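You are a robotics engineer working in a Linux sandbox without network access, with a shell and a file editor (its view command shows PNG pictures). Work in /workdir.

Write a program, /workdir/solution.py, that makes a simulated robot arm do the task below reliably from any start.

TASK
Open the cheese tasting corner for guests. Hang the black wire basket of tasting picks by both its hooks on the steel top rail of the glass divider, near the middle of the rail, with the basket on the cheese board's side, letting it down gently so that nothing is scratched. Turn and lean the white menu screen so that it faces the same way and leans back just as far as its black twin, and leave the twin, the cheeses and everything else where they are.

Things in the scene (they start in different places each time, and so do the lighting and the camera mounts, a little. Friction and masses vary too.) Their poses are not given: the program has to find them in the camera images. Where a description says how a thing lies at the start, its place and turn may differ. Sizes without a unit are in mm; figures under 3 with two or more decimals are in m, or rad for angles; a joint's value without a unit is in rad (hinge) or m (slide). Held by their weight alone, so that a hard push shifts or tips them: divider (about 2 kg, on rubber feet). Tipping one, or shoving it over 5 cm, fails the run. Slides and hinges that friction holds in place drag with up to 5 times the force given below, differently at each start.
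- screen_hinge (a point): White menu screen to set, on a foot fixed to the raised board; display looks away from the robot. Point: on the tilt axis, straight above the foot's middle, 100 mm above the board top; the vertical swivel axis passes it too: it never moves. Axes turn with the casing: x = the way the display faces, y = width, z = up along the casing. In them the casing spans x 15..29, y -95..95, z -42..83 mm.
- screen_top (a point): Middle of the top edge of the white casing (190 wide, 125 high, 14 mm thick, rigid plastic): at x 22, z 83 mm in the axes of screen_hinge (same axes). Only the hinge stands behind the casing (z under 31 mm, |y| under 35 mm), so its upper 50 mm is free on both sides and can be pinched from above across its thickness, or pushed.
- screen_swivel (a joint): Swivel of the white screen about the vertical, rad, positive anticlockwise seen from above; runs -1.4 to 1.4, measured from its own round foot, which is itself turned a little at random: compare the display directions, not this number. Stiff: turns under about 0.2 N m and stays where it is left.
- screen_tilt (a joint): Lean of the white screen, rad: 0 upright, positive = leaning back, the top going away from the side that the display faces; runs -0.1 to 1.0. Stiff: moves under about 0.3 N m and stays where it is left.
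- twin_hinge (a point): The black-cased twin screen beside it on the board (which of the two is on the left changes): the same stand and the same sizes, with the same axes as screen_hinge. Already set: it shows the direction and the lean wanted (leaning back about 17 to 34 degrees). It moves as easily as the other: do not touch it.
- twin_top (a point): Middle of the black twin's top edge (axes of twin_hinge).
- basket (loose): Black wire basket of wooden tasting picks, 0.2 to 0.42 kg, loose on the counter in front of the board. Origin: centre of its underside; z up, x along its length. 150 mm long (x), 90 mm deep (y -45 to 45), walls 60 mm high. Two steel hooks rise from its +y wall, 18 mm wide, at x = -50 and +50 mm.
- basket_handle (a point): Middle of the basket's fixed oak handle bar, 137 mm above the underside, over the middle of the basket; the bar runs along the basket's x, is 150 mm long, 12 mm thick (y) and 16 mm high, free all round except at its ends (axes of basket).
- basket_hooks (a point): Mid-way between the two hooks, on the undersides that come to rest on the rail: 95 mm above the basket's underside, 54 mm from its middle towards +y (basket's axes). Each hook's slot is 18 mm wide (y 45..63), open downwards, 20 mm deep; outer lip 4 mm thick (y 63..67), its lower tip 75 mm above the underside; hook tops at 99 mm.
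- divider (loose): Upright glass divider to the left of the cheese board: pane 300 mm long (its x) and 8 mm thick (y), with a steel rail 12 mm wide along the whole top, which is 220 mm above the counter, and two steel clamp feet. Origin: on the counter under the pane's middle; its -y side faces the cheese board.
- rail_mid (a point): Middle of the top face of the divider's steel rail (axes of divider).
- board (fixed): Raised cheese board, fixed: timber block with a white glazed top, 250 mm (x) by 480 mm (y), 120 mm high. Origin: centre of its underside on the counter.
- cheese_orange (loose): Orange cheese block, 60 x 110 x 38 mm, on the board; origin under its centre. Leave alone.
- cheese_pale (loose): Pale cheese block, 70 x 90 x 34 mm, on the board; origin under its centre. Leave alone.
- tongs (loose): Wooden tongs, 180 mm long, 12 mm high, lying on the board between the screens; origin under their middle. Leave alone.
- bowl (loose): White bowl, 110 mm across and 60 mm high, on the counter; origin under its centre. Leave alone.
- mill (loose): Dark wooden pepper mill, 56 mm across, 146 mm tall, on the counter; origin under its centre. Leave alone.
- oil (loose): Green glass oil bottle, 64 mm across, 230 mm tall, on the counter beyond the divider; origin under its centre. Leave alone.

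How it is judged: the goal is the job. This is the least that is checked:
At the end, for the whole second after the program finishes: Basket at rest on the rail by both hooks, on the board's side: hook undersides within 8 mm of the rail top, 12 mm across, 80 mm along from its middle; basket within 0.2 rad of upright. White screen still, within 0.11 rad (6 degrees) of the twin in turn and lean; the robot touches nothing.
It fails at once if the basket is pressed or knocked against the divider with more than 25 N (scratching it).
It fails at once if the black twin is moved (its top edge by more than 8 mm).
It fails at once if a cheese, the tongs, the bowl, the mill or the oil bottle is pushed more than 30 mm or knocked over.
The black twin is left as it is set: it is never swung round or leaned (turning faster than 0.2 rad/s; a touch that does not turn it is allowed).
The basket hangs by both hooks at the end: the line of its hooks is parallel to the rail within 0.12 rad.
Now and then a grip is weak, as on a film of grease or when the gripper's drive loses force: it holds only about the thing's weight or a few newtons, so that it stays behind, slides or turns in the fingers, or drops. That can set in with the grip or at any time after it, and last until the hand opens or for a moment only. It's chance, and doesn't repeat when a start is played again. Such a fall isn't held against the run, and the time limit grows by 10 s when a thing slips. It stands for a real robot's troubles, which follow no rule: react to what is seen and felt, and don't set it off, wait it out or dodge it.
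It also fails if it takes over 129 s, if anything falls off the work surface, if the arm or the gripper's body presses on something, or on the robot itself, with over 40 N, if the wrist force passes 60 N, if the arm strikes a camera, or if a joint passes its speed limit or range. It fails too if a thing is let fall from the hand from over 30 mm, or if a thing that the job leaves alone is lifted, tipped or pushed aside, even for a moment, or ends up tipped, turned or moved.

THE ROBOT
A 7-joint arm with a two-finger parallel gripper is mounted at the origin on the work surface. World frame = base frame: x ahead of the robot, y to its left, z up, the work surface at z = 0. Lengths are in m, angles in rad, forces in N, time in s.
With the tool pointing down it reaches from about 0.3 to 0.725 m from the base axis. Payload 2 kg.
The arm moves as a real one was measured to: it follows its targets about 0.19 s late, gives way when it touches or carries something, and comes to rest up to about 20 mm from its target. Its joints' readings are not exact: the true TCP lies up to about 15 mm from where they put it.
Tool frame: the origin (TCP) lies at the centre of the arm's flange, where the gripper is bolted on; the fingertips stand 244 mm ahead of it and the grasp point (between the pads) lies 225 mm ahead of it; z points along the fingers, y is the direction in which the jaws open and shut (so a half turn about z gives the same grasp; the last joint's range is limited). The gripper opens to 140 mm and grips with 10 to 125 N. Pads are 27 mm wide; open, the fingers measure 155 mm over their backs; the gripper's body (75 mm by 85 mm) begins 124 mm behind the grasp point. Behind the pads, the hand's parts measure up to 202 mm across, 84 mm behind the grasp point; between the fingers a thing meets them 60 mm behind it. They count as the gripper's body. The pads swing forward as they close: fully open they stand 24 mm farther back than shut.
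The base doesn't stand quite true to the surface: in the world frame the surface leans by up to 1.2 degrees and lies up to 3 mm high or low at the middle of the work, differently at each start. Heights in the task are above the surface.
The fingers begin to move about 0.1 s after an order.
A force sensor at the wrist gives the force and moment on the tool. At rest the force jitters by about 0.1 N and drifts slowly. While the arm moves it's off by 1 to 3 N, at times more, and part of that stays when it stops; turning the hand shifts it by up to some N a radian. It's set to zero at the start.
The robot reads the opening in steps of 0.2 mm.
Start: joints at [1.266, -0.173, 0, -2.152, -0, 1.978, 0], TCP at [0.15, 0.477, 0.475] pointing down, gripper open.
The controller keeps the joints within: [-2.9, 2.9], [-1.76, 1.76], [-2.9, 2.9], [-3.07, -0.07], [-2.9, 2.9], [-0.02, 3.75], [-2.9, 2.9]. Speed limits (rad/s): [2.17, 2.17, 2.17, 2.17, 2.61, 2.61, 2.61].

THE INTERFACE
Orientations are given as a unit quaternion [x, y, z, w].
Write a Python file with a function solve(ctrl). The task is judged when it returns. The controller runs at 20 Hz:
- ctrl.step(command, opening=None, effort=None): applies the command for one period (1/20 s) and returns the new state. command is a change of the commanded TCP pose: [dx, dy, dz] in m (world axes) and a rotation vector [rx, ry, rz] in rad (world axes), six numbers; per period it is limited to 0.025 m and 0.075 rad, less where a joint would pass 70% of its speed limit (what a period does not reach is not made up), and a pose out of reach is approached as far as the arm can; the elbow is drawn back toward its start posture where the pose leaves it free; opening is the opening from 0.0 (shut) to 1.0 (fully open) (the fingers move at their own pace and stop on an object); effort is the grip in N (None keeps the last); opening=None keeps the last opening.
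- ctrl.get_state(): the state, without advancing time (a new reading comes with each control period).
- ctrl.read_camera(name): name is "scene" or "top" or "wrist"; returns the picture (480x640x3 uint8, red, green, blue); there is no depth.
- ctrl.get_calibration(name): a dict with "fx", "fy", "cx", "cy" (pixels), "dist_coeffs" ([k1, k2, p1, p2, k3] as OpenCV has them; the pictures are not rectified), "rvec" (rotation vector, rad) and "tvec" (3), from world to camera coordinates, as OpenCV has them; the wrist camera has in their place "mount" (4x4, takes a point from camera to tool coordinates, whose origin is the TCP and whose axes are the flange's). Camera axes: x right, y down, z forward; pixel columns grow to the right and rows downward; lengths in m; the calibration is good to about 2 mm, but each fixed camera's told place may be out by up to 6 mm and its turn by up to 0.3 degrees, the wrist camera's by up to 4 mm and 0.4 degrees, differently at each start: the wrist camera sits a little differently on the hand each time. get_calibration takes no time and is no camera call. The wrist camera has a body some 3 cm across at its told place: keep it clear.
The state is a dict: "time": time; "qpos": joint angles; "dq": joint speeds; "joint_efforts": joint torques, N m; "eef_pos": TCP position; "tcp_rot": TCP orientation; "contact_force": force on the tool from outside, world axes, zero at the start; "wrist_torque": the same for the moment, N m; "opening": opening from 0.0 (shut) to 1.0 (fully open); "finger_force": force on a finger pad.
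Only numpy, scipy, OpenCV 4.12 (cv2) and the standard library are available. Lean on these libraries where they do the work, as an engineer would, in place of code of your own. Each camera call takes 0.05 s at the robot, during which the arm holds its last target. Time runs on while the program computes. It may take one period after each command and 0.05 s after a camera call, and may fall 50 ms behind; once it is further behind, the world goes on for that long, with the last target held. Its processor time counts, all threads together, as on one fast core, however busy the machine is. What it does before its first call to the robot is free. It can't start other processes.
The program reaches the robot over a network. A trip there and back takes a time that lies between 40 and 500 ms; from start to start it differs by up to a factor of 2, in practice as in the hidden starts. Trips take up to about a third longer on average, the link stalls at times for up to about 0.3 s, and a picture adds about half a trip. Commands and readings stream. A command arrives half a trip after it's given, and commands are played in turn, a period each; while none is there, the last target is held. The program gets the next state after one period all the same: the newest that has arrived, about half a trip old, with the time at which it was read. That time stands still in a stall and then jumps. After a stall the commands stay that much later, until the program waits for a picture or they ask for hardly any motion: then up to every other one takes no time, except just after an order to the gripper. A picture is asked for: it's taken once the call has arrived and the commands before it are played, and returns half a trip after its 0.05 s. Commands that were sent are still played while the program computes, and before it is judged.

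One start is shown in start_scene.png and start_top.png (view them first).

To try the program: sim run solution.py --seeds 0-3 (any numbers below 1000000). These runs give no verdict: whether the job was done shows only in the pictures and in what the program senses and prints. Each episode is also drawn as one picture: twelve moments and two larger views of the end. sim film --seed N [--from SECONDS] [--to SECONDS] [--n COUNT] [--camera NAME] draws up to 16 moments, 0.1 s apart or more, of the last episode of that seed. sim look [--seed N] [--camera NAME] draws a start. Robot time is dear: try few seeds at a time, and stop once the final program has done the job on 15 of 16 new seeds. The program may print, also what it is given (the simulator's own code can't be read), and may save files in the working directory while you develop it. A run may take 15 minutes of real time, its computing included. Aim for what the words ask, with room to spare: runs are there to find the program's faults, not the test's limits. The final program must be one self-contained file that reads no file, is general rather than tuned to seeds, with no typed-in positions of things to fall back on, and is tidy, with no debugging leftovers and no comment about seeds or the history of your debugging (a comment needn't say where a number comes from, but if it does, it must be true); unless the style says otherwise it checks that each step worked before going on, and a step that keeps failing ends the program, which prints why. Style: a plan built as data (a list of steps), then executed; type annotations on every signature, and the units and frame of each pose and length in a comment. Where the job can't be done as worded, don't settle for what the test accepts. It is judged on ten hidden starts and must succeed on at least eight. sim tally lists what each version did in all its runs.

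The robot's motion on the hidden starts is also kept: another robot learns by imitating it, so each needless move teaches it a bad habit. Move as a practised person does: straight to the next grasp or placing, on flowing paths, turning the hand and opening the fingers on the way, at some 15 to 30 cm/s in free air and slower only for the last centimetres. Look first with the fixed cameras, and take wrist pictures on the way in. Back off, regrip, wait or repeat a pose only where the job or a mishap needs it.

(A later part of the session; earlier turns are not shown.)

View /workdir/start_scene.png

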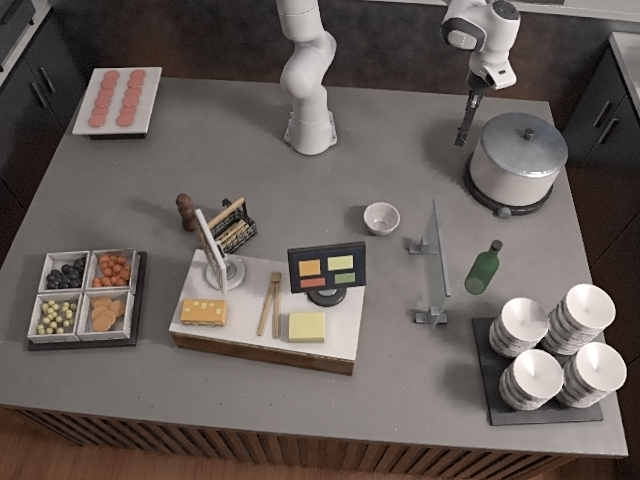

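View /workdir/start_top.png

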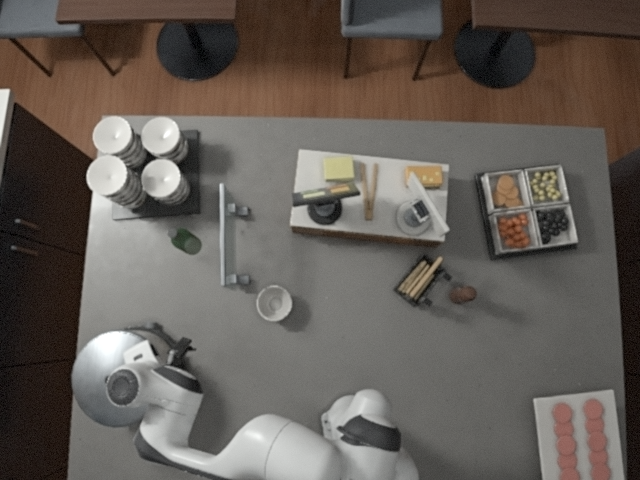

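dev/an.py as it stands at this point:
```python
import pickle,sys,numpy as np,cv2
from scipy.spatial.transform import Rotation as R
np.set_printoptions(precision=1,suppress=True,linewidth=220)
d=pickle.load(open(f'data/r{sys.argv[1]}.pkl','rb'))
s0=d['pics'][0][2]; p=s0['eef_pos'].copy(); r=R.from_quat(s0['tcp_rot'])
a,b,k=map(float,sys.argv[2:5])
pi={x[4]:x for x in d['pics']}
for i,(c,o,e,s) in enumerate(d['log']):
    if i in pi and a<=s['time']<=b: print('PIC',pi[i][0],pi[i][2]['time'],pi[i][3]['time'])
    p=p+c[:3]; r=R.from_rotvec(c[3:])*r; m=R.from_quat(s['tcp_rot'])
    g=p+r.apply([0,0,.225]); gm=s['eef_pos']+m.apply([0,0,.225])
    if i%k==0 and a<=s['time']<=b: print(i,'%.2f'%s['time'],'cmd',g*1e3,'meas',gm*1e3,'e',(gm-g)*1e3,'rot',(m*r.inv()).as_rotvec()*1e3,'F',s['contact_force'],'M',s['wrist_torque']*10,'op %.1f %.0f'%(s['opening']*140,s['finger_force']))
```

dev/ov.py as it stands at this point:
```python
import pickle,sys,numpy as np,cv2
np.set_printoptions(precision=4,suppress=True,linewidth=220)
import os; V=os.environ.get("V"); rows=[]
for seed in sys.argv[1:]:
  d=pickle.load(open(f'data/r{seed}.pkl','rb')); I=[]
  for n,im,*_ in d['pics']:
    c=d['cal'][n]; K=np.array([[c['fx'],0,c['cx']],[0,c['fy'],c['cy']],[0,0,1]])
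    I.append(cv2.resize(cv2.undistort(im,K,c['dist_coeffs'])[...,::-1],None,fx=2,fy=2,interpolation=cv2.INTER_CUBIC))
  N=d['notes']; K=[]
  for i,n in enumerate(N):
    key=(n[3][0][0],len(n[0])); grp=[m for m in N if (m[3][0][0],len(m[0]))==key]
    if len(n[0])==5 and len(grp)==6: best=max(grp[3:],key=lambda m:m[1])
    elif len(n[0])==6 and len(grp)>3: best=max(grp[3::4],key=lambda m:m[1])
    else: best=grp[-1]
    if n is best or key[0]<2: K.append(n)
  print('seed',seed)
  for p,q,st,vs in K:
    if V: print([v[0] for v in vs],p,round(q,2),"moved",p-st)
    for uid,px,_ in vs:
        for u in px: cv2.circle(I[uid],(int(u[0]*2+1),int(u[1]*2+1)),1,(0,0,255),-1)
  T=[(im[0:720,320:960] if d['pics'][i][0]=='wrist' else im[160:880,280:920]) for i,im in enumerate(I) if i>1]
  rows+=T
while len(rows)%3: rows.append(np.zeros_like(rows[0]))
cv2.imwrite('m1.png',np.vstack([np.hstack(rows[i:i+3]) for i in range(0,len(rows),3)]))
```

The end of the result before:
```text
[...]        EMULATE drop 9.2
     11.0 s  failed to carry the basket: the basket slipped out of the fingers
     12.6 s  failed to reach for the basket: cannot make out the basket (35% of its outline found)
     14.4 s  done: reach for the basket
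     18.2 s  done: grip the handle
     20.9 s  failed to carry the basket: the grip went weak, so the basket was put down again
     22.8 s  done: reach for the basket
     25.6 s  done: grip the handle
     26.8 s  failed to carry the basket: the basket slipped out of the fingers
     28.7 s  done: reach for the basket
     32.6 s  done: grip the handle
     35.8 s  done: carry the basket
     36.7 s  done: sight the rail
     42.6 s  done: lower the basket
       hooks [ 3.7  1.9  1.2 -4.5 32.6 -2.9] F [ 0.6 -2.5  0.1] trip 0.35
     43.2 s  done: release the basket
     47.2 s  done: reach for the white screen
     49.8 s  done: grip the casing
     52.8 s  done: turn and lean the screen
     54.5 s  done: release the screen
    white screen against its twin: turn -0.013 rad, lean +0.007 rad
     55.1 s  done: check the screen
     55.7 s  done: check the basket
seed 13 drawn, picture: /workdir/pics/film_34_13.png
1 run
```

View /workdir/pics/film_34_13.png

```bash
cd /workdir && python3 dev/an.py 13 8.5 28 3; V=1 python3 dev/ov.py 13; sim tally | tail -2
```

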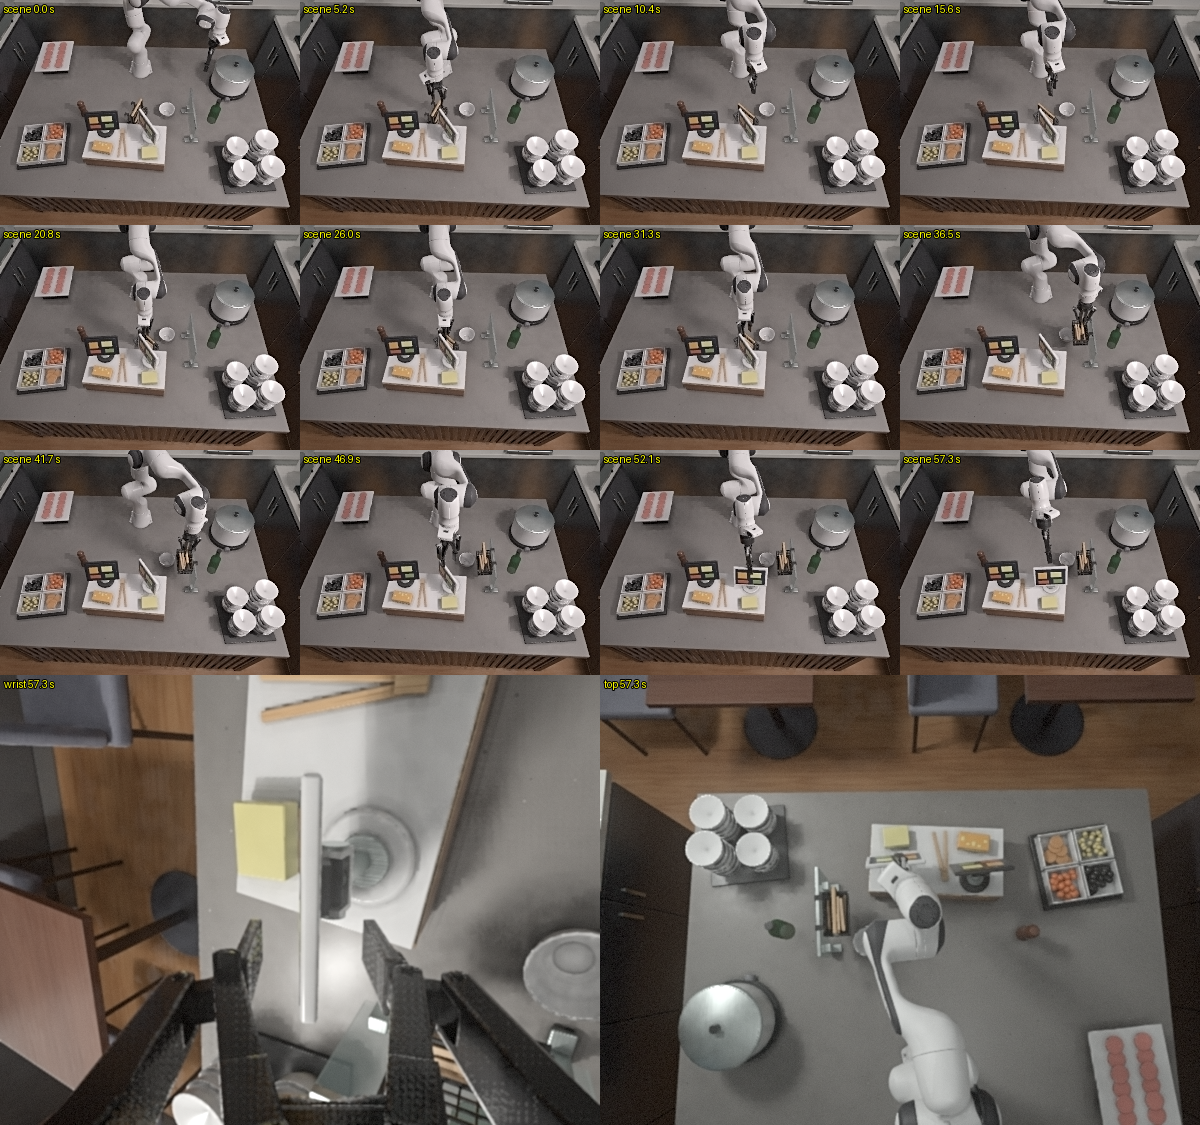

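```text
123 8.51 cmd [448.   11.8 241.3] meas [461.2   3.7 131.5] e [  13.3   -8.1 -109.8] rot [ -12.8   10.6 -102.1] F [ 2.   1.  -1.2] M [ 1.3  0.1 -0.4] op 10.0 69
126 8.64 cmd [444.2  21.  273.3] meas [461.3   3.9 131.7] e [  17.1  -17.2 -141.6] rot [ -13.7    9.  -250.7] F [ 2.   1.4 -3.6] M [ 1.8  0.8 -0.6] op 10.0 69
129 8.81 cmd [443.2  32.7 292.8] meas [460.4   4.5 139.2] e [  17.2  -28.2 -153.5] rot [ -14.4    7.8 -438.5] F [ 1.1  1.4 -6.8] M [ 0.5  0.1 -0.5] op 10.0 69
132 8.96 cmd [443.9  44.8 303.4] meas [457.1   6.4 168. ] e [  13.2  -38.4 -135.4] rot [ -14.6   11.8 -621.4] F [ 0.4  0.7 -6.3] M [ 0.2  0.2 -0.8] op 10.0 69
135 9.07 cmd [445.5  56.9 310.1] meas [454.6   9.2 201.6] e [   9.1  -47.8 -108.5] rot [ -11.6    7.3 -775.3] F [ 2.2  1.2 -3.9] M [ 0.3  0.  -0.6] op 10.0 69
138 9.26 cmd [447.5  69.1 314.5] meas [449.   15.3 252.2] e [  1.5 -53.8 -62.3] rot [  -5.3   -5.3 -827.6] F [ 1.2  0.5 -2.8] M [-0.7  1.1 -0.6] op 10.0 69
141 9.41 cmd [449.9  81.3 317.6] meas [445.6  25.1 278. ] e [ -4.2 -56.2 -39.6] rot [  -1.2  -11.2 -851. ] F [ 0.7  1.3 -2.8] M [-0.3  1.6 -0.3] op 10.0 69
144 9.56 cmd [452.4  93.5 319.7] meas [444.8  37.9 289.8] e [ -7.7 -55.6 -29.9] rot [  -0.9  -11.7 -856. ] F [ 1.   1.1 -3.5] M [ 0.   0.8 -0.3] op 10.0 69
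147 9.70 cmd [455.2 105.9 321.1] meas [444.   50.2 296. ] e [-11.2 -55.7 -25.1] rot [  -0.6  -11.9 -867.3] F [ 1.1  0.8 -3.6] M [ 0.   1.2 -0.2] op 10.0 69
150 9.84 cmd [458.2 118.3 322. ] meas [446.   62.1 304. ] e [-12.2 -56.2 -18. ] rot [   3.4  -17.8 -878.1] F [0.9 1.2 0.5] M [-0.2  0.9 -0.1] op 28.0 0
153 9.99 cmd [458.2 118.5 322. ] meas [448.7  74.5 312. ] e [ -9.6 -44.  -10.1] rot [   4.8  -23.5 -686.1] F [0.1 0.8 0.5] M [-0.5  0.9 -0. ] op 28.0 0
156 10.16 cmd [458.2 118.6 322.1] meas [451.1  88.4 315.1] e [ -7.1 -30.2  -6.9] rot [   2.5  -23.7 -470.6] F [ 0.9  0.6 -0.6] M [-0.5  0.7 -0.1] op 28.0 0
159 10.30 cmd [457.1 114.1 321.8] meas [453.5 100.3 315.8] e [ -3.6 -13.8  -6. ] rot [  -1.2  -22.  -215.8] F [-0.2  0.2  0.2] M [-0.5  0.5 -0. ] op 20.1 0
162 10.46 cmd [455.6 107.5 321.3] meas [456.2 112.8 316.1] e [ 0.6  5.3 -5.1] rot [ -4.3 -19.7  73.1] F [0.5 0.9 0.5] M [0.6 0.3 0.5] op 0.0 0
165 10.61 cmd [455.6 107.5 321.3] meas [458.  117.  315.8] e [ 2.4  9.5 -5.5] rot [ -5.8 -17.  135.5] F [ 0.4 -0.1  0.2] M [0.1 0.1 0.2] op 0.0 0
168 10.75 cmd [455.6 107.5 321.3] meas [458.5 117.2 315.8] e [ 2.9  9.7 -5.5] rot [ -6.1 -15.7 149.6] F [ 0.7 -0.1 -0. ] M [-0.3  0.   0.1] op 0.0 0
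171 10.90 cmd [455.6 107.5 321.3] meas [458.2 116.1 315.7] e [ 2.6  8.6 -5.6] rot [ -3.9 -13.6 129. ] F [ 0.3  0.9 -0.1] M [0.4 0.5 0.5] op 0.0 0
174 11.06 cmd [455.6 107.5 321.4] meas [459.2 109.4 315.6] e [ 3.6  1.9 -5.9] rot [ -2.5 -11.4  53.1] F [0.4 0.4 0.1] M [-1.1  0.  -0.1] op 0.0 0
177 11.21 cmd [456.  107.7 325.8] meas [459.7 106.6 315.5] e [  3.7  -1.1 -10.2] rot [  0.4 -10.   28.2] F [ 0.3  0.1 -0.2] M [-0.9  0.  -0. ] op 0.0 0
180 11.35 cmd [456.9 108.2 335.2] meas [459.7 106.6 315.5] e [  2.8  -1.6 -19.6] rot [ 3.4 -8.6 15.2] F [0.2 0.5 0.1] M [-0.7  0.1 -0. ] op 0.0 0
183 11.51 cmd [457.4 108.5 340.9] meas [459.7 106.9 315.6] e [  2.2  -1.6 -25.3] rot [ 5.  -7.8  9. ] F [ 0.   0.5 -0. ] M [-0.6  0.1 -0. ] op 0.0 0
186 11.63 cmd [457.5 108.5 341.4] meas [459.6 107.  315.6] e [  2.1  -1.6 -25.8] rot [ 5.1 -7.7  7.9] F [ 0.2  0.3 -0.1] M [-0.6  0.1 -0. ] op 28.5 0
189 11.81 cmd [457.5 108.5 341.4] meas [459.1 107.  316.8] e [  1.6  -1.6 -24.5] rot [ 3.7 -6.4  7.9] F [ 0.   0.2 -0.5] M [-0.7  0.2  0.1] op 49.9 0
PIC wrist 11.9083 12.5667
192 12.98 cmd [457.5 108.5 341.4] meas [460.2 108.1 335. ] e [ 2.7 -0.4 -6.4] rot [  0.1 -11.5   9.6] F [ 0.2  0.6 -0. ] M [-0.6  0.2  0.1] op 49.9 0
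195 13.13 cmd [457.5 108.5 341.4] meas [460.2 108.1 335. ] e [ 2.7 -0.4 -6.4] rot [  0.1 -11.5   9.6] F [0.2 0.3 0.2] M [-0.6  0.3  0. ] op 49.9 0
198 13.28 cmd [457.5 108.5 341.4] meas [460.2 108.1 335. ] e [ 2.7 -0.4 -6.4] rot [  0.1 -11.5   9.6] F [ 0.3  0.4 -0.2] M [-0.6  0.2  0. ] op 49.9 0
201 13.43 cmd [457.5 108.5 341.4] meas [460.2 108.1 335. ] e [ 2.7 -0.4 -6.4] rot [  0.1 -11.5   9.5] F [ 0.3  0.3 -0. ] M [-0.6  0.2  0. ] op 49.9 0
204 13.58 cmd [457.5 108.5 341.4] meas [460.2 108.2 335. ] e [ 2.7 -0.4 -6.4] rot [  0.1 -11.5   9.1] F [0.1 0.6 0. ] M [-0.6  0.2  0.1] op 49.9 0
207 13.72 cmd [457.5 108.5 341.4] meas [460.2 108.2 335. ] e [ 2.7 -0.4 -6.3] rot [  0.1 -11.6   8.7] F [0.1 0.3 0.3] M [-0.6  0.2 -0. ] op 49.9 0
PIC wrist 13.825 14.425
210 14.79 cmd [457.5 108.5 341.4] meas [460.1 108.2 335.1] e [ 2.6 -0.4 -6.3] rot [ -0.2 -11.7   6.6] F [0.2 0.3 0. ] M [-0.5  0.2  0.1] op 49.9 0
213 14.96 cmd [457.9 107.6 338.8] meas [460.1 108.2 335.1] e [ 2.2  0.6 -3.7] rot [ -0.3 -12.   16.8] F [0.4 0.5 0. ] M [-0.5  0.2 -0. ] op 49.9 0
216 15.11 cmd [460.6 101.3 322.5] meas [460.1 108.2 335.1] e [-0.5  6.8 12.6] rot [ -0.8 -13.5  81.2] F [ 0.2  0.4 -0.1] M [-0.5  0.2  0. ] op 49.9 0
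219 15.26 cmd [466.2  88.8 289.5] meas [460.1 108.2 335.1] e [-6.1 19.4 45.6] rot [ -2.  -16.7 211.5] F [ 0.4  0.5 -0.2] M [-0.5  0.2  0.1] op 49.9 0
222 15.41 cmd [472.3  74.8 252.8] meas [460.2 107.9 335.1] e [-12.2  33.1  82.3] rot [ -3.6 -20.  355.6] F [0.1 0.7 0.2] M [-0.2  0.3  0.1] op 49.9 0
225 15.55 cmd [476.5  65.3 228. ] meas [460.  104.7 332.7] e [-16.5  39.4 104.7] rot [ -4.1 -17.1 432.8] F [-0.1  0.6  1.7] M [ 0.2 -0.1  0.3] op 49.9 0
228 15.70 cmd [477.8  62.4 220.4] meas [461.5  95.6 315.3] e [-16.3  33.1  95. ] rot [ -4.6  -6.5 377.8] F [0.5 0.2 1.8] M [0.1 0.5 0.2] op 49.9 0
231 15.85 cmd [478.1  63.5 220.3] meas [467.8  82.3 280.4] e [-10.3  18.8  60.1] rot [ -6.   -0.2 243.4] F [0.5 0.6 0.5] M [-0.6 -0.1  0. ] op 49.9 0
234 16.00 cmd [479.2  64.4 215.8] meas [472.5  69.  243.1] e [-6.7  4.6 27.3] rot [ -7.7  10.5 128.9] F [ 0.6  0.7 -1.2] M [-1.1 -0.5 -0.1] op 49.9 0
237 16.16 cmd [480.4  65.3 204.4] meas [474.4  61.  219.9] e [-6.1 -4.3 15.5] rot [-8.5 19.6 62.7] F [ 1.4 -0.3 -1.4] M [-1.3 -0.5 -0.1] op 49.9 0
240 16.30 cmd [481.8  65.2 189.2] meas [475.   59.9 216. ] e [-6.8 -5.3 26.8] rot [-7.4 20.1 52.6] F [0.4 0.7 0.3] M [-0.5 -0.3 -0.1] op 49.9 0
243 16.45 cmd [482.4  65.4 174.1] meas [476.1  60.8 216.4] e [-6.3 -4.6 42.2] rot [-5.  16.7 48.8] F [0.5 0.9 0.2] M [-0.5 -0.1 -0. ] op 49.9 0
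246 16.60 cmd [482.7  65.4 158.4] meas [477.5  61.7 214. ] e [-5.1 -3.7 55.6] rot [-3.3 10.8 42.4] F [0.6 0.7 0.9] M [-0.6 -0.   0.1] op 49.9 0
249 16.75 cmd [482.9  65.2 146. ] meas [478.4  62.6 203.1] e [-4.4 -2.6 57.1] rot [-2.9  7.7 34.8] F [0.9 0.3 0.7] M [-0.5  0.2  0. ] op 49.9 0
252 16.89 cmd [483.2  64.8 137.9] meas [479.   62.9 187.8] e [-4.2 -1.8 49.9] rot [-3.3  9.1 31. ] F [1.1 0.6 0.3] M [-0.6  0.   0. ] op 49.9 0
255 17.05 cmd [483.4  64.5 134.1] meas [479.7  63.3 170.1] e [-3.7 -1.2 36.1] rot [-3.7 10.7 28.8] F [ 1.   1.  -0.4] M [-0.5 -0.1 -0. ] op 49.9 0
258 17.20 cmd [483.4  64.2 133.3] meas [479.8  63.4 154.8] e [-3.6 -0.8 21.6] rot [-4.1 12.  27.1] F [0.2 0.9 0.4] M [-0.6  0.1  0. ] op 49.9 0
261 17.33 cmd [483.5  64.  132.8] meas [479.8  63.1 144.4] e [-3.7 -0.9 11.6] rot [-4.5 13.2 25.7] F [0.9 0.8 0.1] M [-0.6 -0.  -0. ] op 49.9 0
264 17.51 cmd [483.6  63.9 133.5] meas [480.   62.5 136.5] e [-3.6 -1.4  3. ] rot [-4.8 13.7 23.8] F [0.6 0.6 0. ] M [-0.7 -0.1  0. ] op 49.9 0
267 17.66 cmd [483.7  63.9 133.7] meas [480.2  62.2 134.1] e [-3.4 -1.7  0.4] rot [-5.  13.7 22.4] F [0.6 0.7 0.1] M [-0.6 -0.   0. ] op 49.9 0
270 17.80 cmd [483.7  63.9 133.7] meas [480.5  62.1 133.9] e [-3.2 -1.8  0.3] rot [-4.9 12.9 21.9] F [0.7 0.2 0.1] M [-0.6 -0.1  0.1] op 49.9 0
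273 17.95 cmd [483.7  63.9 133.7] meas [480.6  62.  133.9] e [-3.  -2.   0.3] rot [-4.9 12.7 21.6] F [0.4 0.6 0.2] M [-0.5 -0.1 -0. ] op 49.9 0
276 18.10 cmd [483.7  63.9 133.7] meas [480.6  61.9 133.9] e [-3.  -2.   0.3] rot [-5.  12.7 21.5] F [0.4 0.6 0.2] M [-0.6 -0.1 -0. ] op 46.1 0
279 18.25 cmd [483.7  63.9 133.7] meas [480.7  62.3 134.1] e [-3.  -1.7  0.4] rot [-4.4 12.5 21.3] F [-0.9  1.5 -0.8] M [-0.1  1.3  0.5] op 10.0 60
282 18.41 cmd [483.7  63.9 134. ] meas [481.1  62.5 134.2] e [-2.6 -1.4  0.2] rot [-4.2 11.  21.2] F [-0.8  0.9  3.1] M [-1.3  4.6 -0.3] op 10.0 70
285 18.54 cmd [483.5  63.9 138.6] meas [481.3  62.4 134.2] e [-2.2 -1.5 -4.4] rot [-4.2 10.4 21. ] F [ 0.9  0.6 -0.4] M [-1.2 -1.8  0.1] op 11.4 18
288 18.70 cmd [481.7  64.  156.7] meas [481.4  62.4 134.2] e [ -0.3  -1.6 -22.5] rot [-4.3 10.3 20.1] F [ 0.8  0.7 -0.7] M [-1.3 -1.2  0.1] op 11.6 14
291 18.86 cmd [480.4  64.1 166.7] meas [481.4  62.4 134.2] e [  1.   -1.7 -32.5] rot [-4.4 10.3 19. ] F [ 0.6  0.6 -0.5] M [-1.2 -1.2  0.1] op 11.6 13
294 18.98 cmd [480.3  64.  168.4] meas [481.4  62.4 134.2] e [  1.1  -1.6 -34.2] rot [-4.4 10.3 19.8] F [ 0.7  0.7 -1. ] M [-1.1 -1.3  0. ] op 11.6 13
297 19.14 cmd [481.1  64.  164.8] meas [481.8  62.4 135. ] e [  0.7  -1.5 -29.8] rot [-4.2  8.6 20.7] F [ 0.3  0.5 -2.2] M [-2.2  0.1  0.1] op 11.6 13
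300 19.31 cmd [482.5  64.  156.1] meas [483.4  63.1 147.1] e [ 0.9 -0.8 -9. ] rot [-2.6  0.8 21.6] F [0.6 0.9 0.4] M [ 0.1  0.9 -0.5] op 11.6 9
303 19.44 cmd [483.5  63.9 147.2] meas [483.5  63.8 156.5] e [ 0.  -0.1  9.3] rot [-1.1 -6.6 22.9] F [ 0.3  0.9 -0.2] M [-0.2  0.7 -0.3] op 11.2 13
306 19.61 cmd [483.7  63.9 138.5] meas [483.2  63.9 159.5] e [-0.5 -0.  21. ] rot [-0.4 -9.  22.9] F [-0.1  1.2  0.3] M [ 0.5  2.7 -0.2] op 11.2 13
309 19.76 cmd [483.7  63.9 134. ] meas [483.2  64.  159.4] e [-0.5  0.  25.4] rot [-0.2 -8.7 22.7] F [-0.   1.4  1.8] M [ 1.1  3.4 -0.1] op 11.2 13
312 19.91 cmd [483.7  63.9 133.7] meas [482.2  64.2 156.8] e [-1.5  0.3 23.2] rot [-0.5 -3.5 22.7] F [0.1 1.4 2.1] M [ 0.5  0.4 -0.1] op 11.2 15
315 20.06 cmd [483.7  63.9 133.7] meas [481.9  63.7 150.3] e [-1.8 -0.3 16.6] rot [-1.6  2.1 21.8] F [0.1 1.2 2.1] M [-0.4  0.1  0.3] op 11.2 17
318 20.21 cmd [483.7  63.9 133.7] meas [481.7  63.4 142. ] e [-2.  -0.6  8.3] rot [-2.7  5.7 21.4] F [0.1 0.8 1.6] M [-0.1  0.2  0.4] op 11.6 14
321 20.35 cmd [483.7  63.9 133.7] meas [481.3  63.3 137. ] e [-2.4 -0.6  3.3] rot [-3.5  9.2 21.6] F [0.6 1.2 1. ] M [-0.4  0.2  0.4] op 11.6 14
324 20.50 cmd [482.7  63.7 134.7] meas [481.3  63.3 136.1] e [-1.4 -0.4  1.4] rot [-2.2  5.9 12.9] F [0.7 1.1 1.4] M [-0.4  0.1  0.4] op 11.6 13
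327 20.65 cmd [481.2  63.3 136.3] meas [481.3  63.2 136.1] e [ 0.1 -0.1 -0.2] rot [-0.1 -0.  -0.2] F [0.6 1.1 1.5] M [-0.5  0.3  0.4] op 11.6 13
330 20.81 cmd [481.2  63.3 136.3] meas [481.3  63.2 136.1] e [ 0.1 -0.1 -0.2] rot [-0.1 -0.1 -0.1] F [0.8 0.9 1.4] M [-0.5  0.4  0.5] op 11.6 13
333 20.94 cmd [481.2  63.3 136.3] meas [481.2  63.2 136. ] e [-0.  -0.2 -0.3] rot [-0.2  0.3 -0.3] F [1.1 0.7 0.3] M [-0.6  0.   0.1] op 25.8 0
336 21.10 cmd [481.2  63.3 137.2] meas [481.1  63.2 135.8] e [-0.1 -0.2 -1.4] rot [-0.2  0.8 -0.3] F [0.9 0.6 0.1] M [-0.7 -0.   0.1] op 49.9 0
339 21.26 cmd [481.1  63.1 148.6] meas [481.1  63.7 135.8] e [ -0.1   0.6 -12.8] rot [-0.1  3.7  0.2] F [ 1.   0.8 -0.1] M [-0.5 -0.   0. ] op 49.9 0
342 21.41 cmd [480.8  62.6 177.4] meas [481.1  63.9 135.9] e [  0.2   1.3 -41.6] rot [ 0.6 11.1 -1. ] F [0.7 0.9 0.4] M [-0.6  0.  -0. ] op 49.9 0
345 21.51 cmd [480.6  62.1 204.2] meas [481.   63.9 135.8] e [  0.5   1.8 -68.3] rot [ 1.2 18.1 -2.4] F [0.9 0.8 0.2] M [-0.5 -0.1  0. ] op 49.9 0
348 21.51 cmd [480.5  61.9 213.2] meas [481.   63.9 135.8] e [  0.6   1.9 -77.3] rot [ 1.5 20.4 -2.9] F [0.9 0.8 0.2] M [-0.5 -0.1  0. ] op 49.9 0
351 21.86 cmd [480.5  61.9 213.7] meas [483.3  64.2 144.3] e [  2.8   2.3 -69.4] rot [ 2.7 13.9 -2.9] F [ 0.8  0.5 -0.3] M [-0.6  0.2  0.1] op 49.9 0
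354 22.01 cmd [480.5  61.9 213.7] meas [485.2  64.6 156.6] e [  4.7   2.7 -57.1] rot [ 4.7  3.4 -2.7] F [0.9 0.6 1.1] M [-0.5  0.1  0.1] op 49.9 0
PIC wrist 22.1 22.7667
357 23.02 cmd [480.5  61.9 213.7] meas [483.8  64.8 208.8] e [ 3.4  2.9 -4.9] rot [  8.9 -11.8  -2. ] F [ 0.6  0.8 -0.1] M [-0.7  0.6 -0. ] op 49.9 0
360 23.07 cmd [480.1  62.  210.9] meas [483.8  64.8 208.8] e [ 3.7  2.8 -2.1] rot [ 10.  -13.2  -2.1] F [ 0.9  0.9 -0.3] M [-0.7  0.6 -0. ] op 49.9 0
363 23.32 cmd [478.7  62.4 198.9] meas [483.8  64.8 208.8] e [5.2 2.5 9.9] rot [ 13.9 -18.5  -2.4] F [ 0.6  0.7 -0.2] M [-0.7  0.6 -0. ] op 49.9 0
366 23.48 cmd [477.5  62.7 183.9] meas [483.8  64.8 208.8] e [ 6.3  2.2 24.9] rot [ 16.9 -22.5  -2.6] F [ 0.7  0.9 -0.1] M [-0.6  0.6 -0. ] op 49.9 0
369 23.62 cmd [477.1  62.7 168.9] meas [483.8  64.9 208.8] e [ 6.7  2.1 39.9] rot [ 17.8 -23.8  -2.6] F [ 0.7  0.8 -0.2] M [-0.7  0.6 -0. ] op 49.9 0
372 23.71 cmd [477.1  62.7 154.3] meas [483.7  65.  208.7] e [ 6.6  2.3 54.3] rot [ 17.8 -23.7  -2.2] F [0.9 0.5 0.3] M [-0.7  0.4  0. ] op 49.9 0
375 23.90 cmd [477.1  62.7 142.4] meas [478.3  65.4 200.4] e [ 1.2  2.7 57.9] rot [14.9 -6.6  0.1] F [-0.5  0.4  0.5] M [-0.6  0.7 -0. ] op 49.9 0
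378 24.07 cmd [480.   62.7 134.9] meas [474.2  65.7 183.8] e [-5.8  3.  48.9] rot [12.   8.4  3.4] F [ 1.1  0.5 -1. ] M [-0.5 -0.   0.1] op 49.9 0
381 24.23 cmd [482.1  62.7 133.1] meas [473.2  65.6 173. ] e [-9.   3.  39.9] rot [10.7 15.2  4.9] F [ 0.3  0.7 -0.1] M [-0.6 -0.1 -0. ] op 49.9 0
384 24.38 cmd [483.2  62.7 132.6] meas [474.   65.7 163.8] e [-9.1  3.  31.2] rot [10.7 12.4  5.5] F [1.  0.7 0.4] M [-0.6 -0.2  0. ] op 49.9 0
387 24.52 cmd [483.5  62.7 130.6] meas [473.8  65.6 152. ] e [-9.8  2.9 21.4] rot [10.3 12.3  5.7] F [0.6 0.4 0.1] M [-0.6 -0.   0.1] op 49.9 0
390 24.68 cmd [485.1  62.8 129. ] meas [474.2  65.4 140. ] e [-10.9   2.6  11. ] rot [ 9.6 13.8  6.1] F [ 0.5  0.8 -0.4] M [-0.6  0.   0. ] op 49.9 0
393 24.82 cmd [486.5  62.9 128.7] meas [475.8  65.2 133.8] e [-10.6   2.2   5. ] rot [ 9.1 14.8  6. ] F [ 0.2  0.6 -0.4] M [-0.5 -0.4 -0.1] op 49.9 0
396 24.98 cmd [486.5  62.9 128.7] meas [476.5  64.9 131.9] e [-9.9  2.   3.2] rot [ 9.  14.6  5.4] F [ 0.5  0.9 -0.3] M [-0.4 -0.3 -0.1] op 49.9 0
399 25.12 cmd [486.5  62.9 128.7] meas [477.2  65.  131.7] e [-9.3  2.   3. ] rot [ 9.2 13.   5.2] F [0.6 0.8 0.1] M [-0.5 -0.1 -0. ] op 49.9 0
402 25.27 cmd [486.5  62.9 128.7] meas [478.   65.  130.6] e [-8.5  2.1  1.9] rot [ 9.3 11.9  5.1] F [0.5 0.8 0.1] M [-0.6 -0.2 -0. ] op 49.9 0
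405 25.42 cmd [486.5  62.9 128.7] meas [478.5  64.9 129. ] e [-8.   2.   0.3] rot [ 9.2 12.   4.9] F [0.6 0.5 0.1] M [-0.6 -0.2 -0. ] op 49.9 0
408 25.56 cmd [486.5  62.9 128.7] meas [478.6  64.9 128. ] e [-7.8  2.  -0.7] rot [ 9.1 12.4  4.7] F [0.5 0.4 0.1] M [-0.5 -0.1  0. ] op 19.4 0
411 25.73 cmd [486.5  62.9 128.8] meas [479.6  64.6 128.2] e [-6.9  1.7 -0.6] rot [8.8 9.8 4.8] F [-0.4  0.5  0.8] M [-2.8  3.2  0. ] op 10.3 69
414 25.87 cmd [486.4  62.9 131.1] meas [479.8  64.5 128.2] e [-6.7  1.6 -2.9] rot [8.9 9.4 4.4] F [ 1.   0.5 -0.2] M [-2.7 -2.3 -0.1] op 11.4 30
417 26.00 cmd [485.5  62.9 143.8] meas [479.8  64.4 128.2] e [ -5.6   1.5 -15.6] rot [8.9 9.3 4.1] F [0.7 0.6 0. ] M [-1.7 -1.5  0. ] op 11.6 18
420 26.15 cmd [481.6  63.2 173.1] meas [479.8  64.4 128.2] e [ -1.8   1.3 -44.9] rot [8.9 9.4 0.3] F [1.  0.7 0.1] M [-1.7 -1.5 -0. ] op 11.6 17
423 26.31 cmd [475.4  64.7 212.8] meas [479.8  64.4 128.2] e [  4.4  -0.2 -84.6] rot [  8.7   9.6 -21.3] F [0.9 0.8 0.1] M [-1.7 -1.5  0.1] op 11.6 17
426 26.47 cmd [469.3  69.7 252.5] meas [480.9  64.5 129.1] e [  11.6   -5.3 -123.4] rot [  8.4   8.3 -96.4] F [-0.2  0.2 -1.5] M [-3.3  1.5 -0.2] op 11.6 16
429 26.61 cmd [465.2  79.8 284. ] meas [482.9  65.2 137.7] e [  17.8  -14.7 -146.3] rot [   7.6    8.5 -243.7] F [ 0.1  1.  -3. ] M [-0.4  0.3 -0.4] op 11.6 13
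432 26.77 cmd [463.8  92.7 302.6] meas [482.8  66.6 167.7] e [  19.   -26.1 -135. ] rot [   6.3   10.8 -429.6] F [ 0.8  0.6 -2.2] M [ 0.4  0.  -0.4] op 10.7 17
435 26.92 cmd [463.9  97.1 306.6] meas [479.5  69.1 211.9] e [ 15.6 -28.  -94.7] rot [   7.9    5.8 -466.5] F [1.3 0.5 0.5] M [-0.6  0.   0. ] op 0.0 0
438 27.07 cmd [464.8  95.4 309.5] meas [473.2  74.3 256.9] e [  8.4 -21.  -52.6] rot [  10.8   -4.3 -341.8] F [-0.1  0.4  1.8] M [-1.3  0.4 -0.2] op 0.0 0
441 27.23 cmd [468.5  88.5 319.9] meas [467.9  84.9 286.6] e [ -0.6  -3.6 -33.3] rot [ 10.4 -10.3 -74.2] F [ 0.5 -0.6  1.5] M [-0.9  0.6  0. ] op 0.0 0
444 27.37 cmd [474.3  77.9 333.5] meas [466.1  96.5 300.5] e [ -8.2  18.6 -33. ] rot [  6.5 -11.7 237. ] F [0.3 1.3 1.2] M [0.8 0.1 0.4] op 16.2 0
447 27.52 cmd [478.5  70.  340.5] meas [465.1  99.9 302.7] e [-13.5  29.9 -37.8] rot [  3.1  -8.9 402.9] F [ 0.5  0.2 -0. ] M [-0.8  0.1  0.1] op 49.5 0
450 27.68 cmd [479.9  67.4 341.4] meas [464.8  98.  305.8] e [-15.1  30.7 -35.6] rot [  2.4  -5.8 425.6] F [ 0.1  0.5 -1.2] M [0.1 0.6 0.4] op 49.9 0
453 27.81 cmd [480.   67.2 341.4] meas [467.6  90.7 315.6] e [-12.4  23.5 -25.8] rot [  2.8  -8.1 328.6] F [ 0.5  0.9 -0.2] M [-0.1  0.5  0.3] op 49.9 0
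456 27.98 cmd [480.   67.2 341.4] meas [473.9  77.8 330.7] e [ -6.1  10.6 -10.7] rot [  4.3 -16.2 166.3] F [ 1.  -0.1  0.7] M [-1.1  0.3 -0. ] op 49.9 0
seed 13
[0] [ 0.6886 -0.0387 -0.     -0.0476] 0.74 moved [-0.0064 -0.0017 -0.     -0.0176]
[1] [ 0.6976 -0.0349 -0.     -0.0508] 0.92 moved [-0.0004  0.0021 -0.     -0.0008]
[0] [ 0.623  -0.1697  0.2201  0.0968  0.4416] 0.9 moved [-0.0002 -0.0002  0.0001 -0.0032  0.0416]
[0] [ 0.6279 -0.1791  0.2329  0.0956  0.444 ] 0.97 moved [ 0.0049 -0.0094  0.0129 -0.0012  0.0023]
[0, 1] [ 0.6493  0.0947  0.2352 -0.9946  0.0902] 0.66 moved [ 0.0055 -0.0082  0.0152  0.0054 -0.0098]
[0, 1] [0.5025 0.3595 0.2331 0.0483] 0.67 moved [ 0.0037 -0.0097  0.0131  0.0083]
[0, 1] [ 0.4552  0.0129  0.0002 -0.3508] 0.66 moved [ 0.0047 -0.0043  0.0002 -0.0508]
[2] [ 0.0053 -0.0094  0.0089 -0.0298 -0.0315  0.0044] 0.63 moved [-0.     -0.      0.0001 -0.0005  0.0001  0.0033]
[3] [-0.0007 -0.0024  0.0094  0.0256  0.0527  0.0124] 0.35 moved [ 0.0002  0.0001 -0.0008  0.0039  0.0061  0.0074]
[4] [ 0.003   0.0014  0.0087 -0.0214 -0.0209  0.0088] 0.45 moved [ 0.     -0.     -0.0006 -0.0014  0.0023  0.0126]
[5] [ 0.      0.0038  0.0089 -0.0013 -0.0287 -0.0014] 0.55 moved [-0.      0.      0.0001 -0.0014  0.0004  0.0025]
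[6] [-0.0004  0.0024  0.0083  0.0201 -0.0301  0.0106] 0.56 moved [ 0.      0.0001 -0.0001 -0.0016 -0.0003  0.0057]
[7] [-0.0032 -0.0019 -0.0029  0.0008  0.015   0.0042] 0.69 moved [-0.     -0.     -0.0004 -0.0008 -0.0006  0.004 ]
[7] [0.4962 0.3536 0.2331 0.0383] 0.71 moved [-0.0066  0.     -0.     -0.    ]
[8] [0.6499 0.0981 0.2262 0.0829 0.451 ] 0.71 moved [-0.0019 -0.0013  0.0051  1.0859  0.3608]
[9] [0.6485 0.1092 0.22   0.0827 0.446 ] 0.95 moved [ 0.0026 -0.0001  0.     -0.0003  0.0553]
[10] [0.6486 0.1092 0.22   0.0829 0.451 ] 0.97 moved [ 0.0026 -0.0001  0.     -0.      0.0553]
[11] [ 0.4949  0.3182  0.1233  0.0443 -0.0019  0.0826] 0.87 moved [-0.001   0.0063 -0.0019 -0.034  -0.0019  0.0826]
version 10, dev/_run.py: 1 runs, on seeds 13; peak wrist force 6 N, highest fall 127 mm, largest shift of a thing to be left alone 0 mm
The program as it stands hasn't run.
```

View /workdir/m1.png

```bash
cd /workdir && python3 - <<'P'
import pickle,numpy as np
for s in (5,6,7,8,9,10,11,12,13):
    d=pickle.load(open(f'data/r{s}.pkl','rb'))
    f=np.array([(e,st['finger_force'],st['opening']*140) for c,o,e,st in d['log'] if o==0 and 5<st['opening']*140<19])
    for e in (70,110):
        g=f[f[:,0]==e]; print(s,e,len(g),np.percentile(g[:,1],[2,5,50,98]).round(),np.percentile(g[:,2],[2,50,98]).round(1))
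P
```

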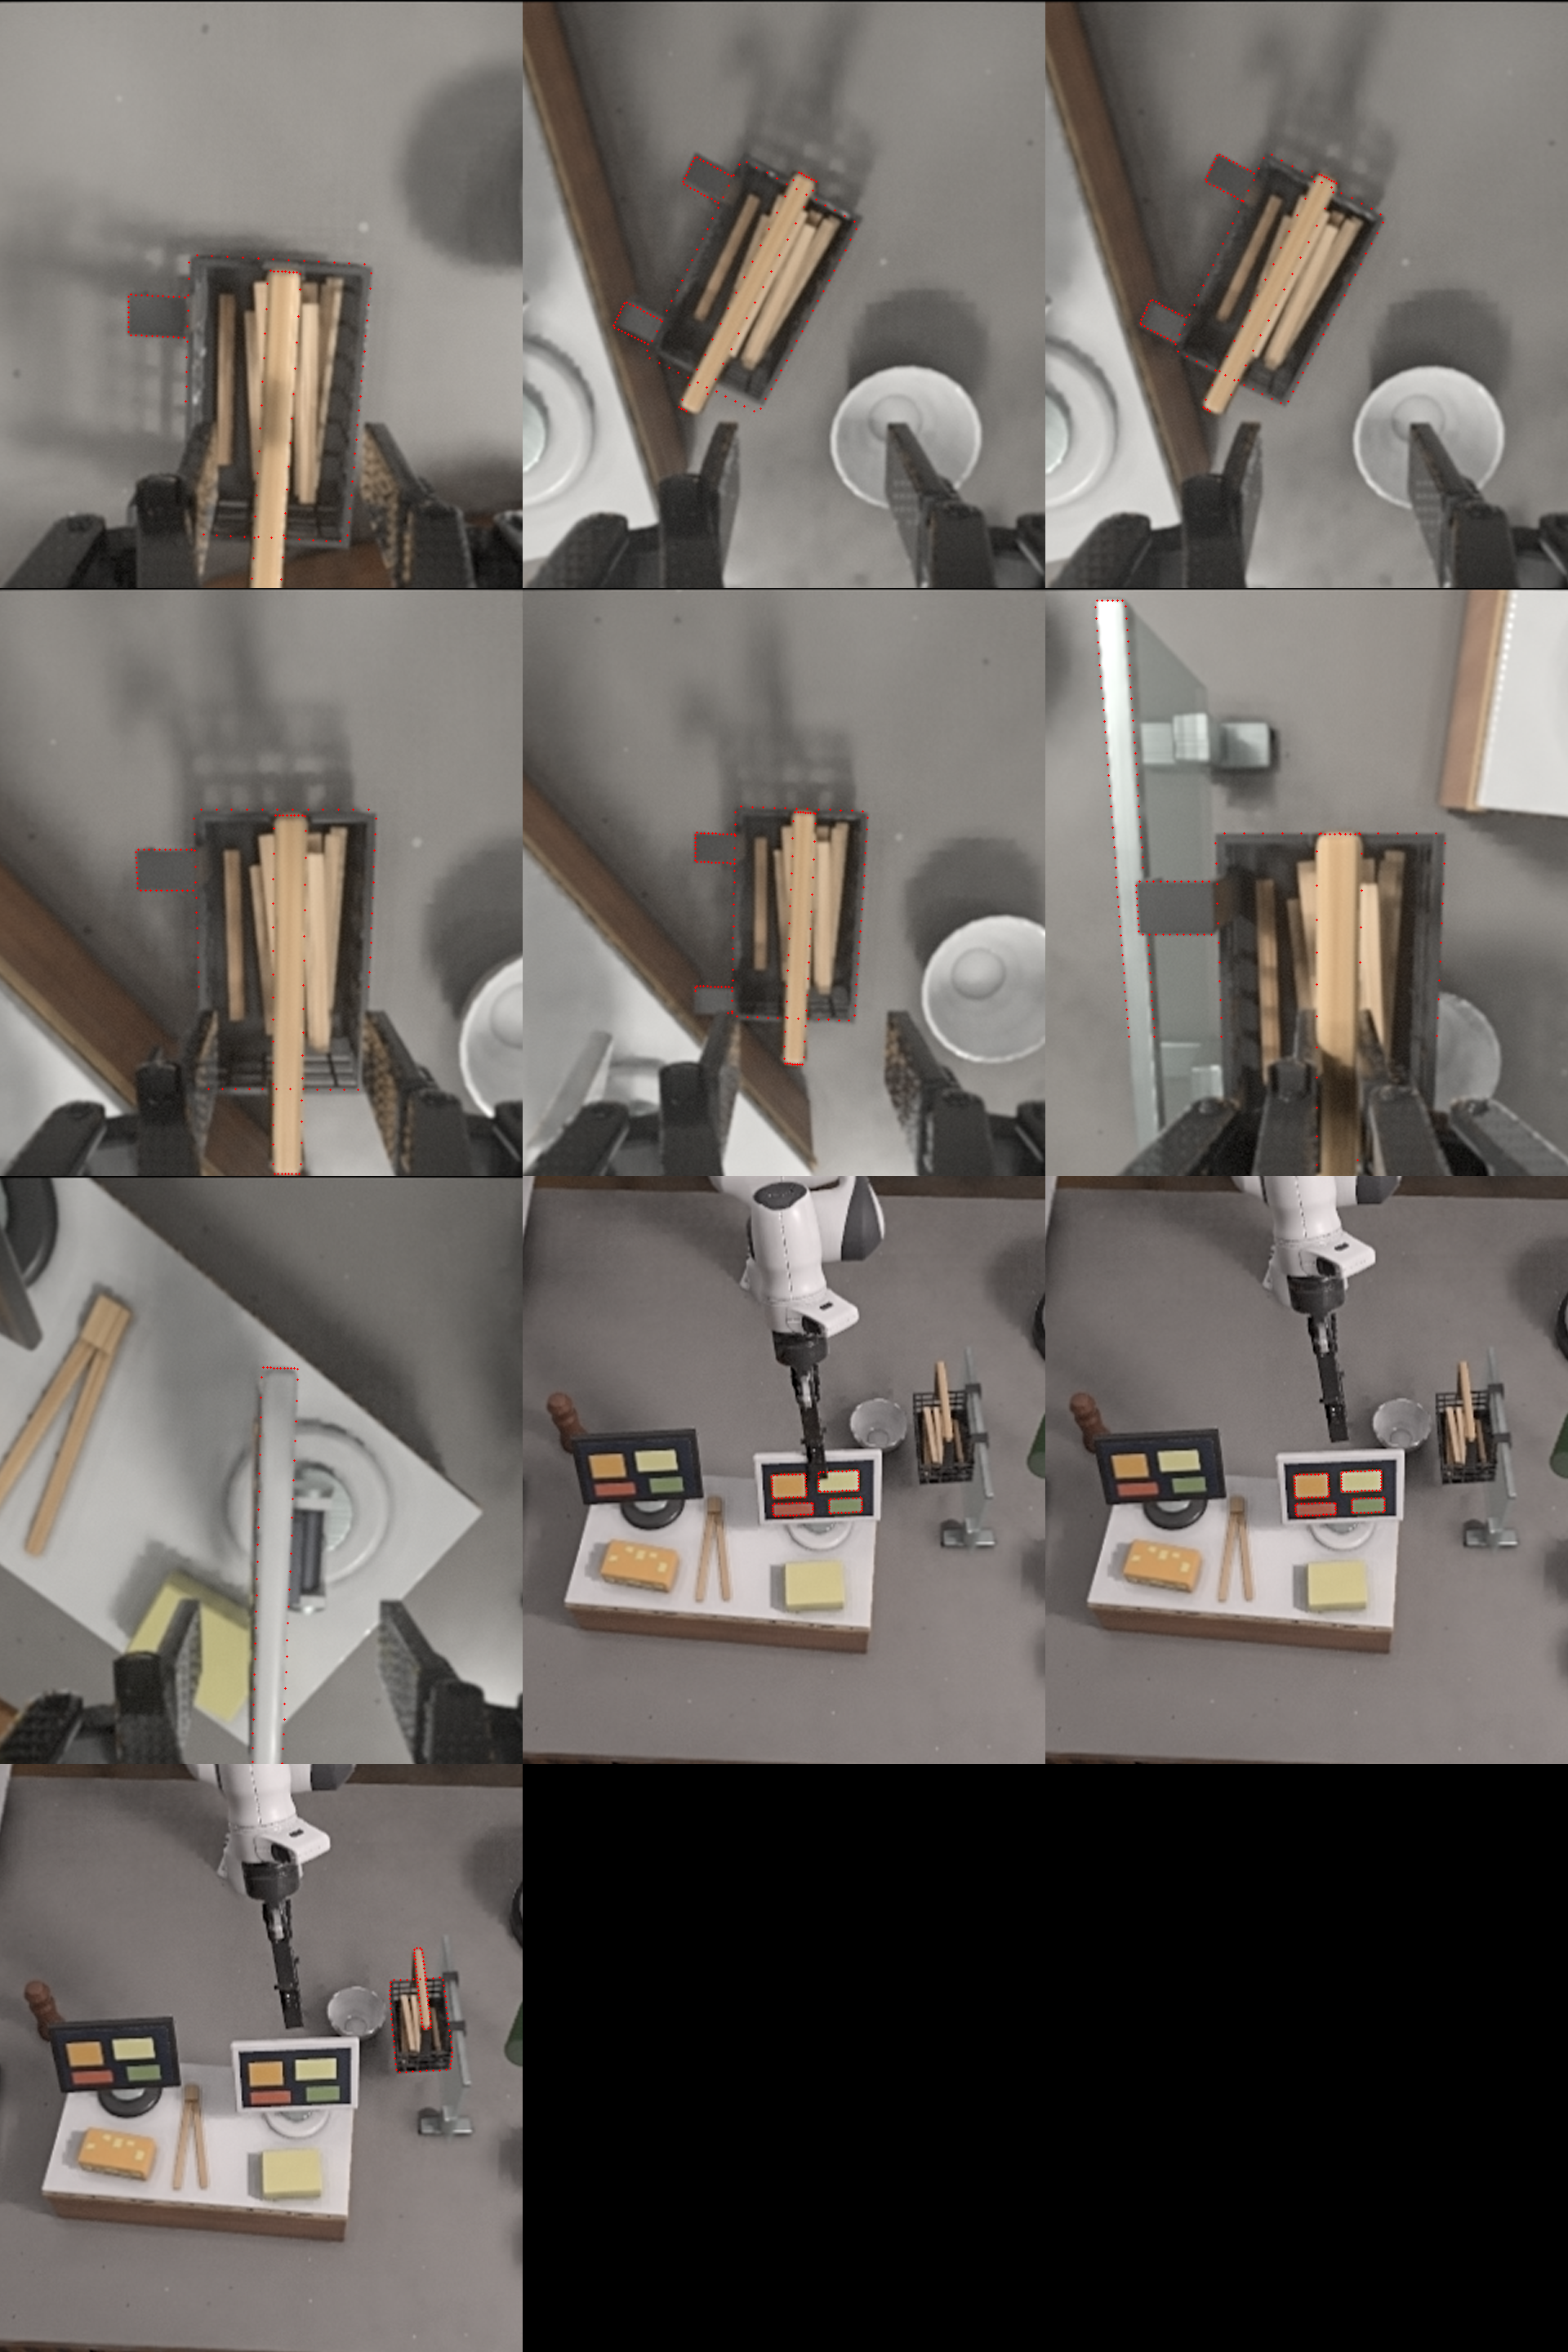

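```text
5 70 203 [69. 69. 69. 69.] [10.3 10.3 10.3]
5 110 45 [ 97. 110. 110. 111.] [11.6 11.6 12.3]
6 70 216 [69. 69. 69. 69.] [10. 10. 10.]
6 110 60 [108. 108. 108. 109.] [11.2 11.2 11.2]
7 70 182 [68. 68. 68. 69.] [10.3 10.3 10.3]
7 110 46 [109. 109. 110. 110.] [11.4 11.4 11.4]
8 70 209 [69. 69. 69. 70.] [10.3 10.3 10.3]
8 110 63 [109. 109. 110. 111.] [11.2 11.2 11.2]
9 70 201 [68. 68. 68. 69.] [10.3 10.3 10.3]
9 110 53 [108. 108. 108. 109.] [11.9 11.9 11.9]
10 70 187 [69. 69. 69. 69.] [10.5 10.5 10.5]
10 110 57 [109. 109. 109. 110.] [11.6 11.6 11.6]
11 70 213 [69. 69. 69. 69.] [10.3 10.3 10.3]
11 110 69 [108. 108. 109. 109.] [11.2 11.2 11.2]
12 70 204 [68. 68. 68. 69.] [10. 10. 10.]
12 110 96 [108. 108. 108. 108.] [10.9 10.9 10.9]
13 70 287 [10. 13. 68. 69.] [10.  10.  11.6]
13 110 50 [105. 108. 108. 108.] [11.4 11.4 11.6]
```

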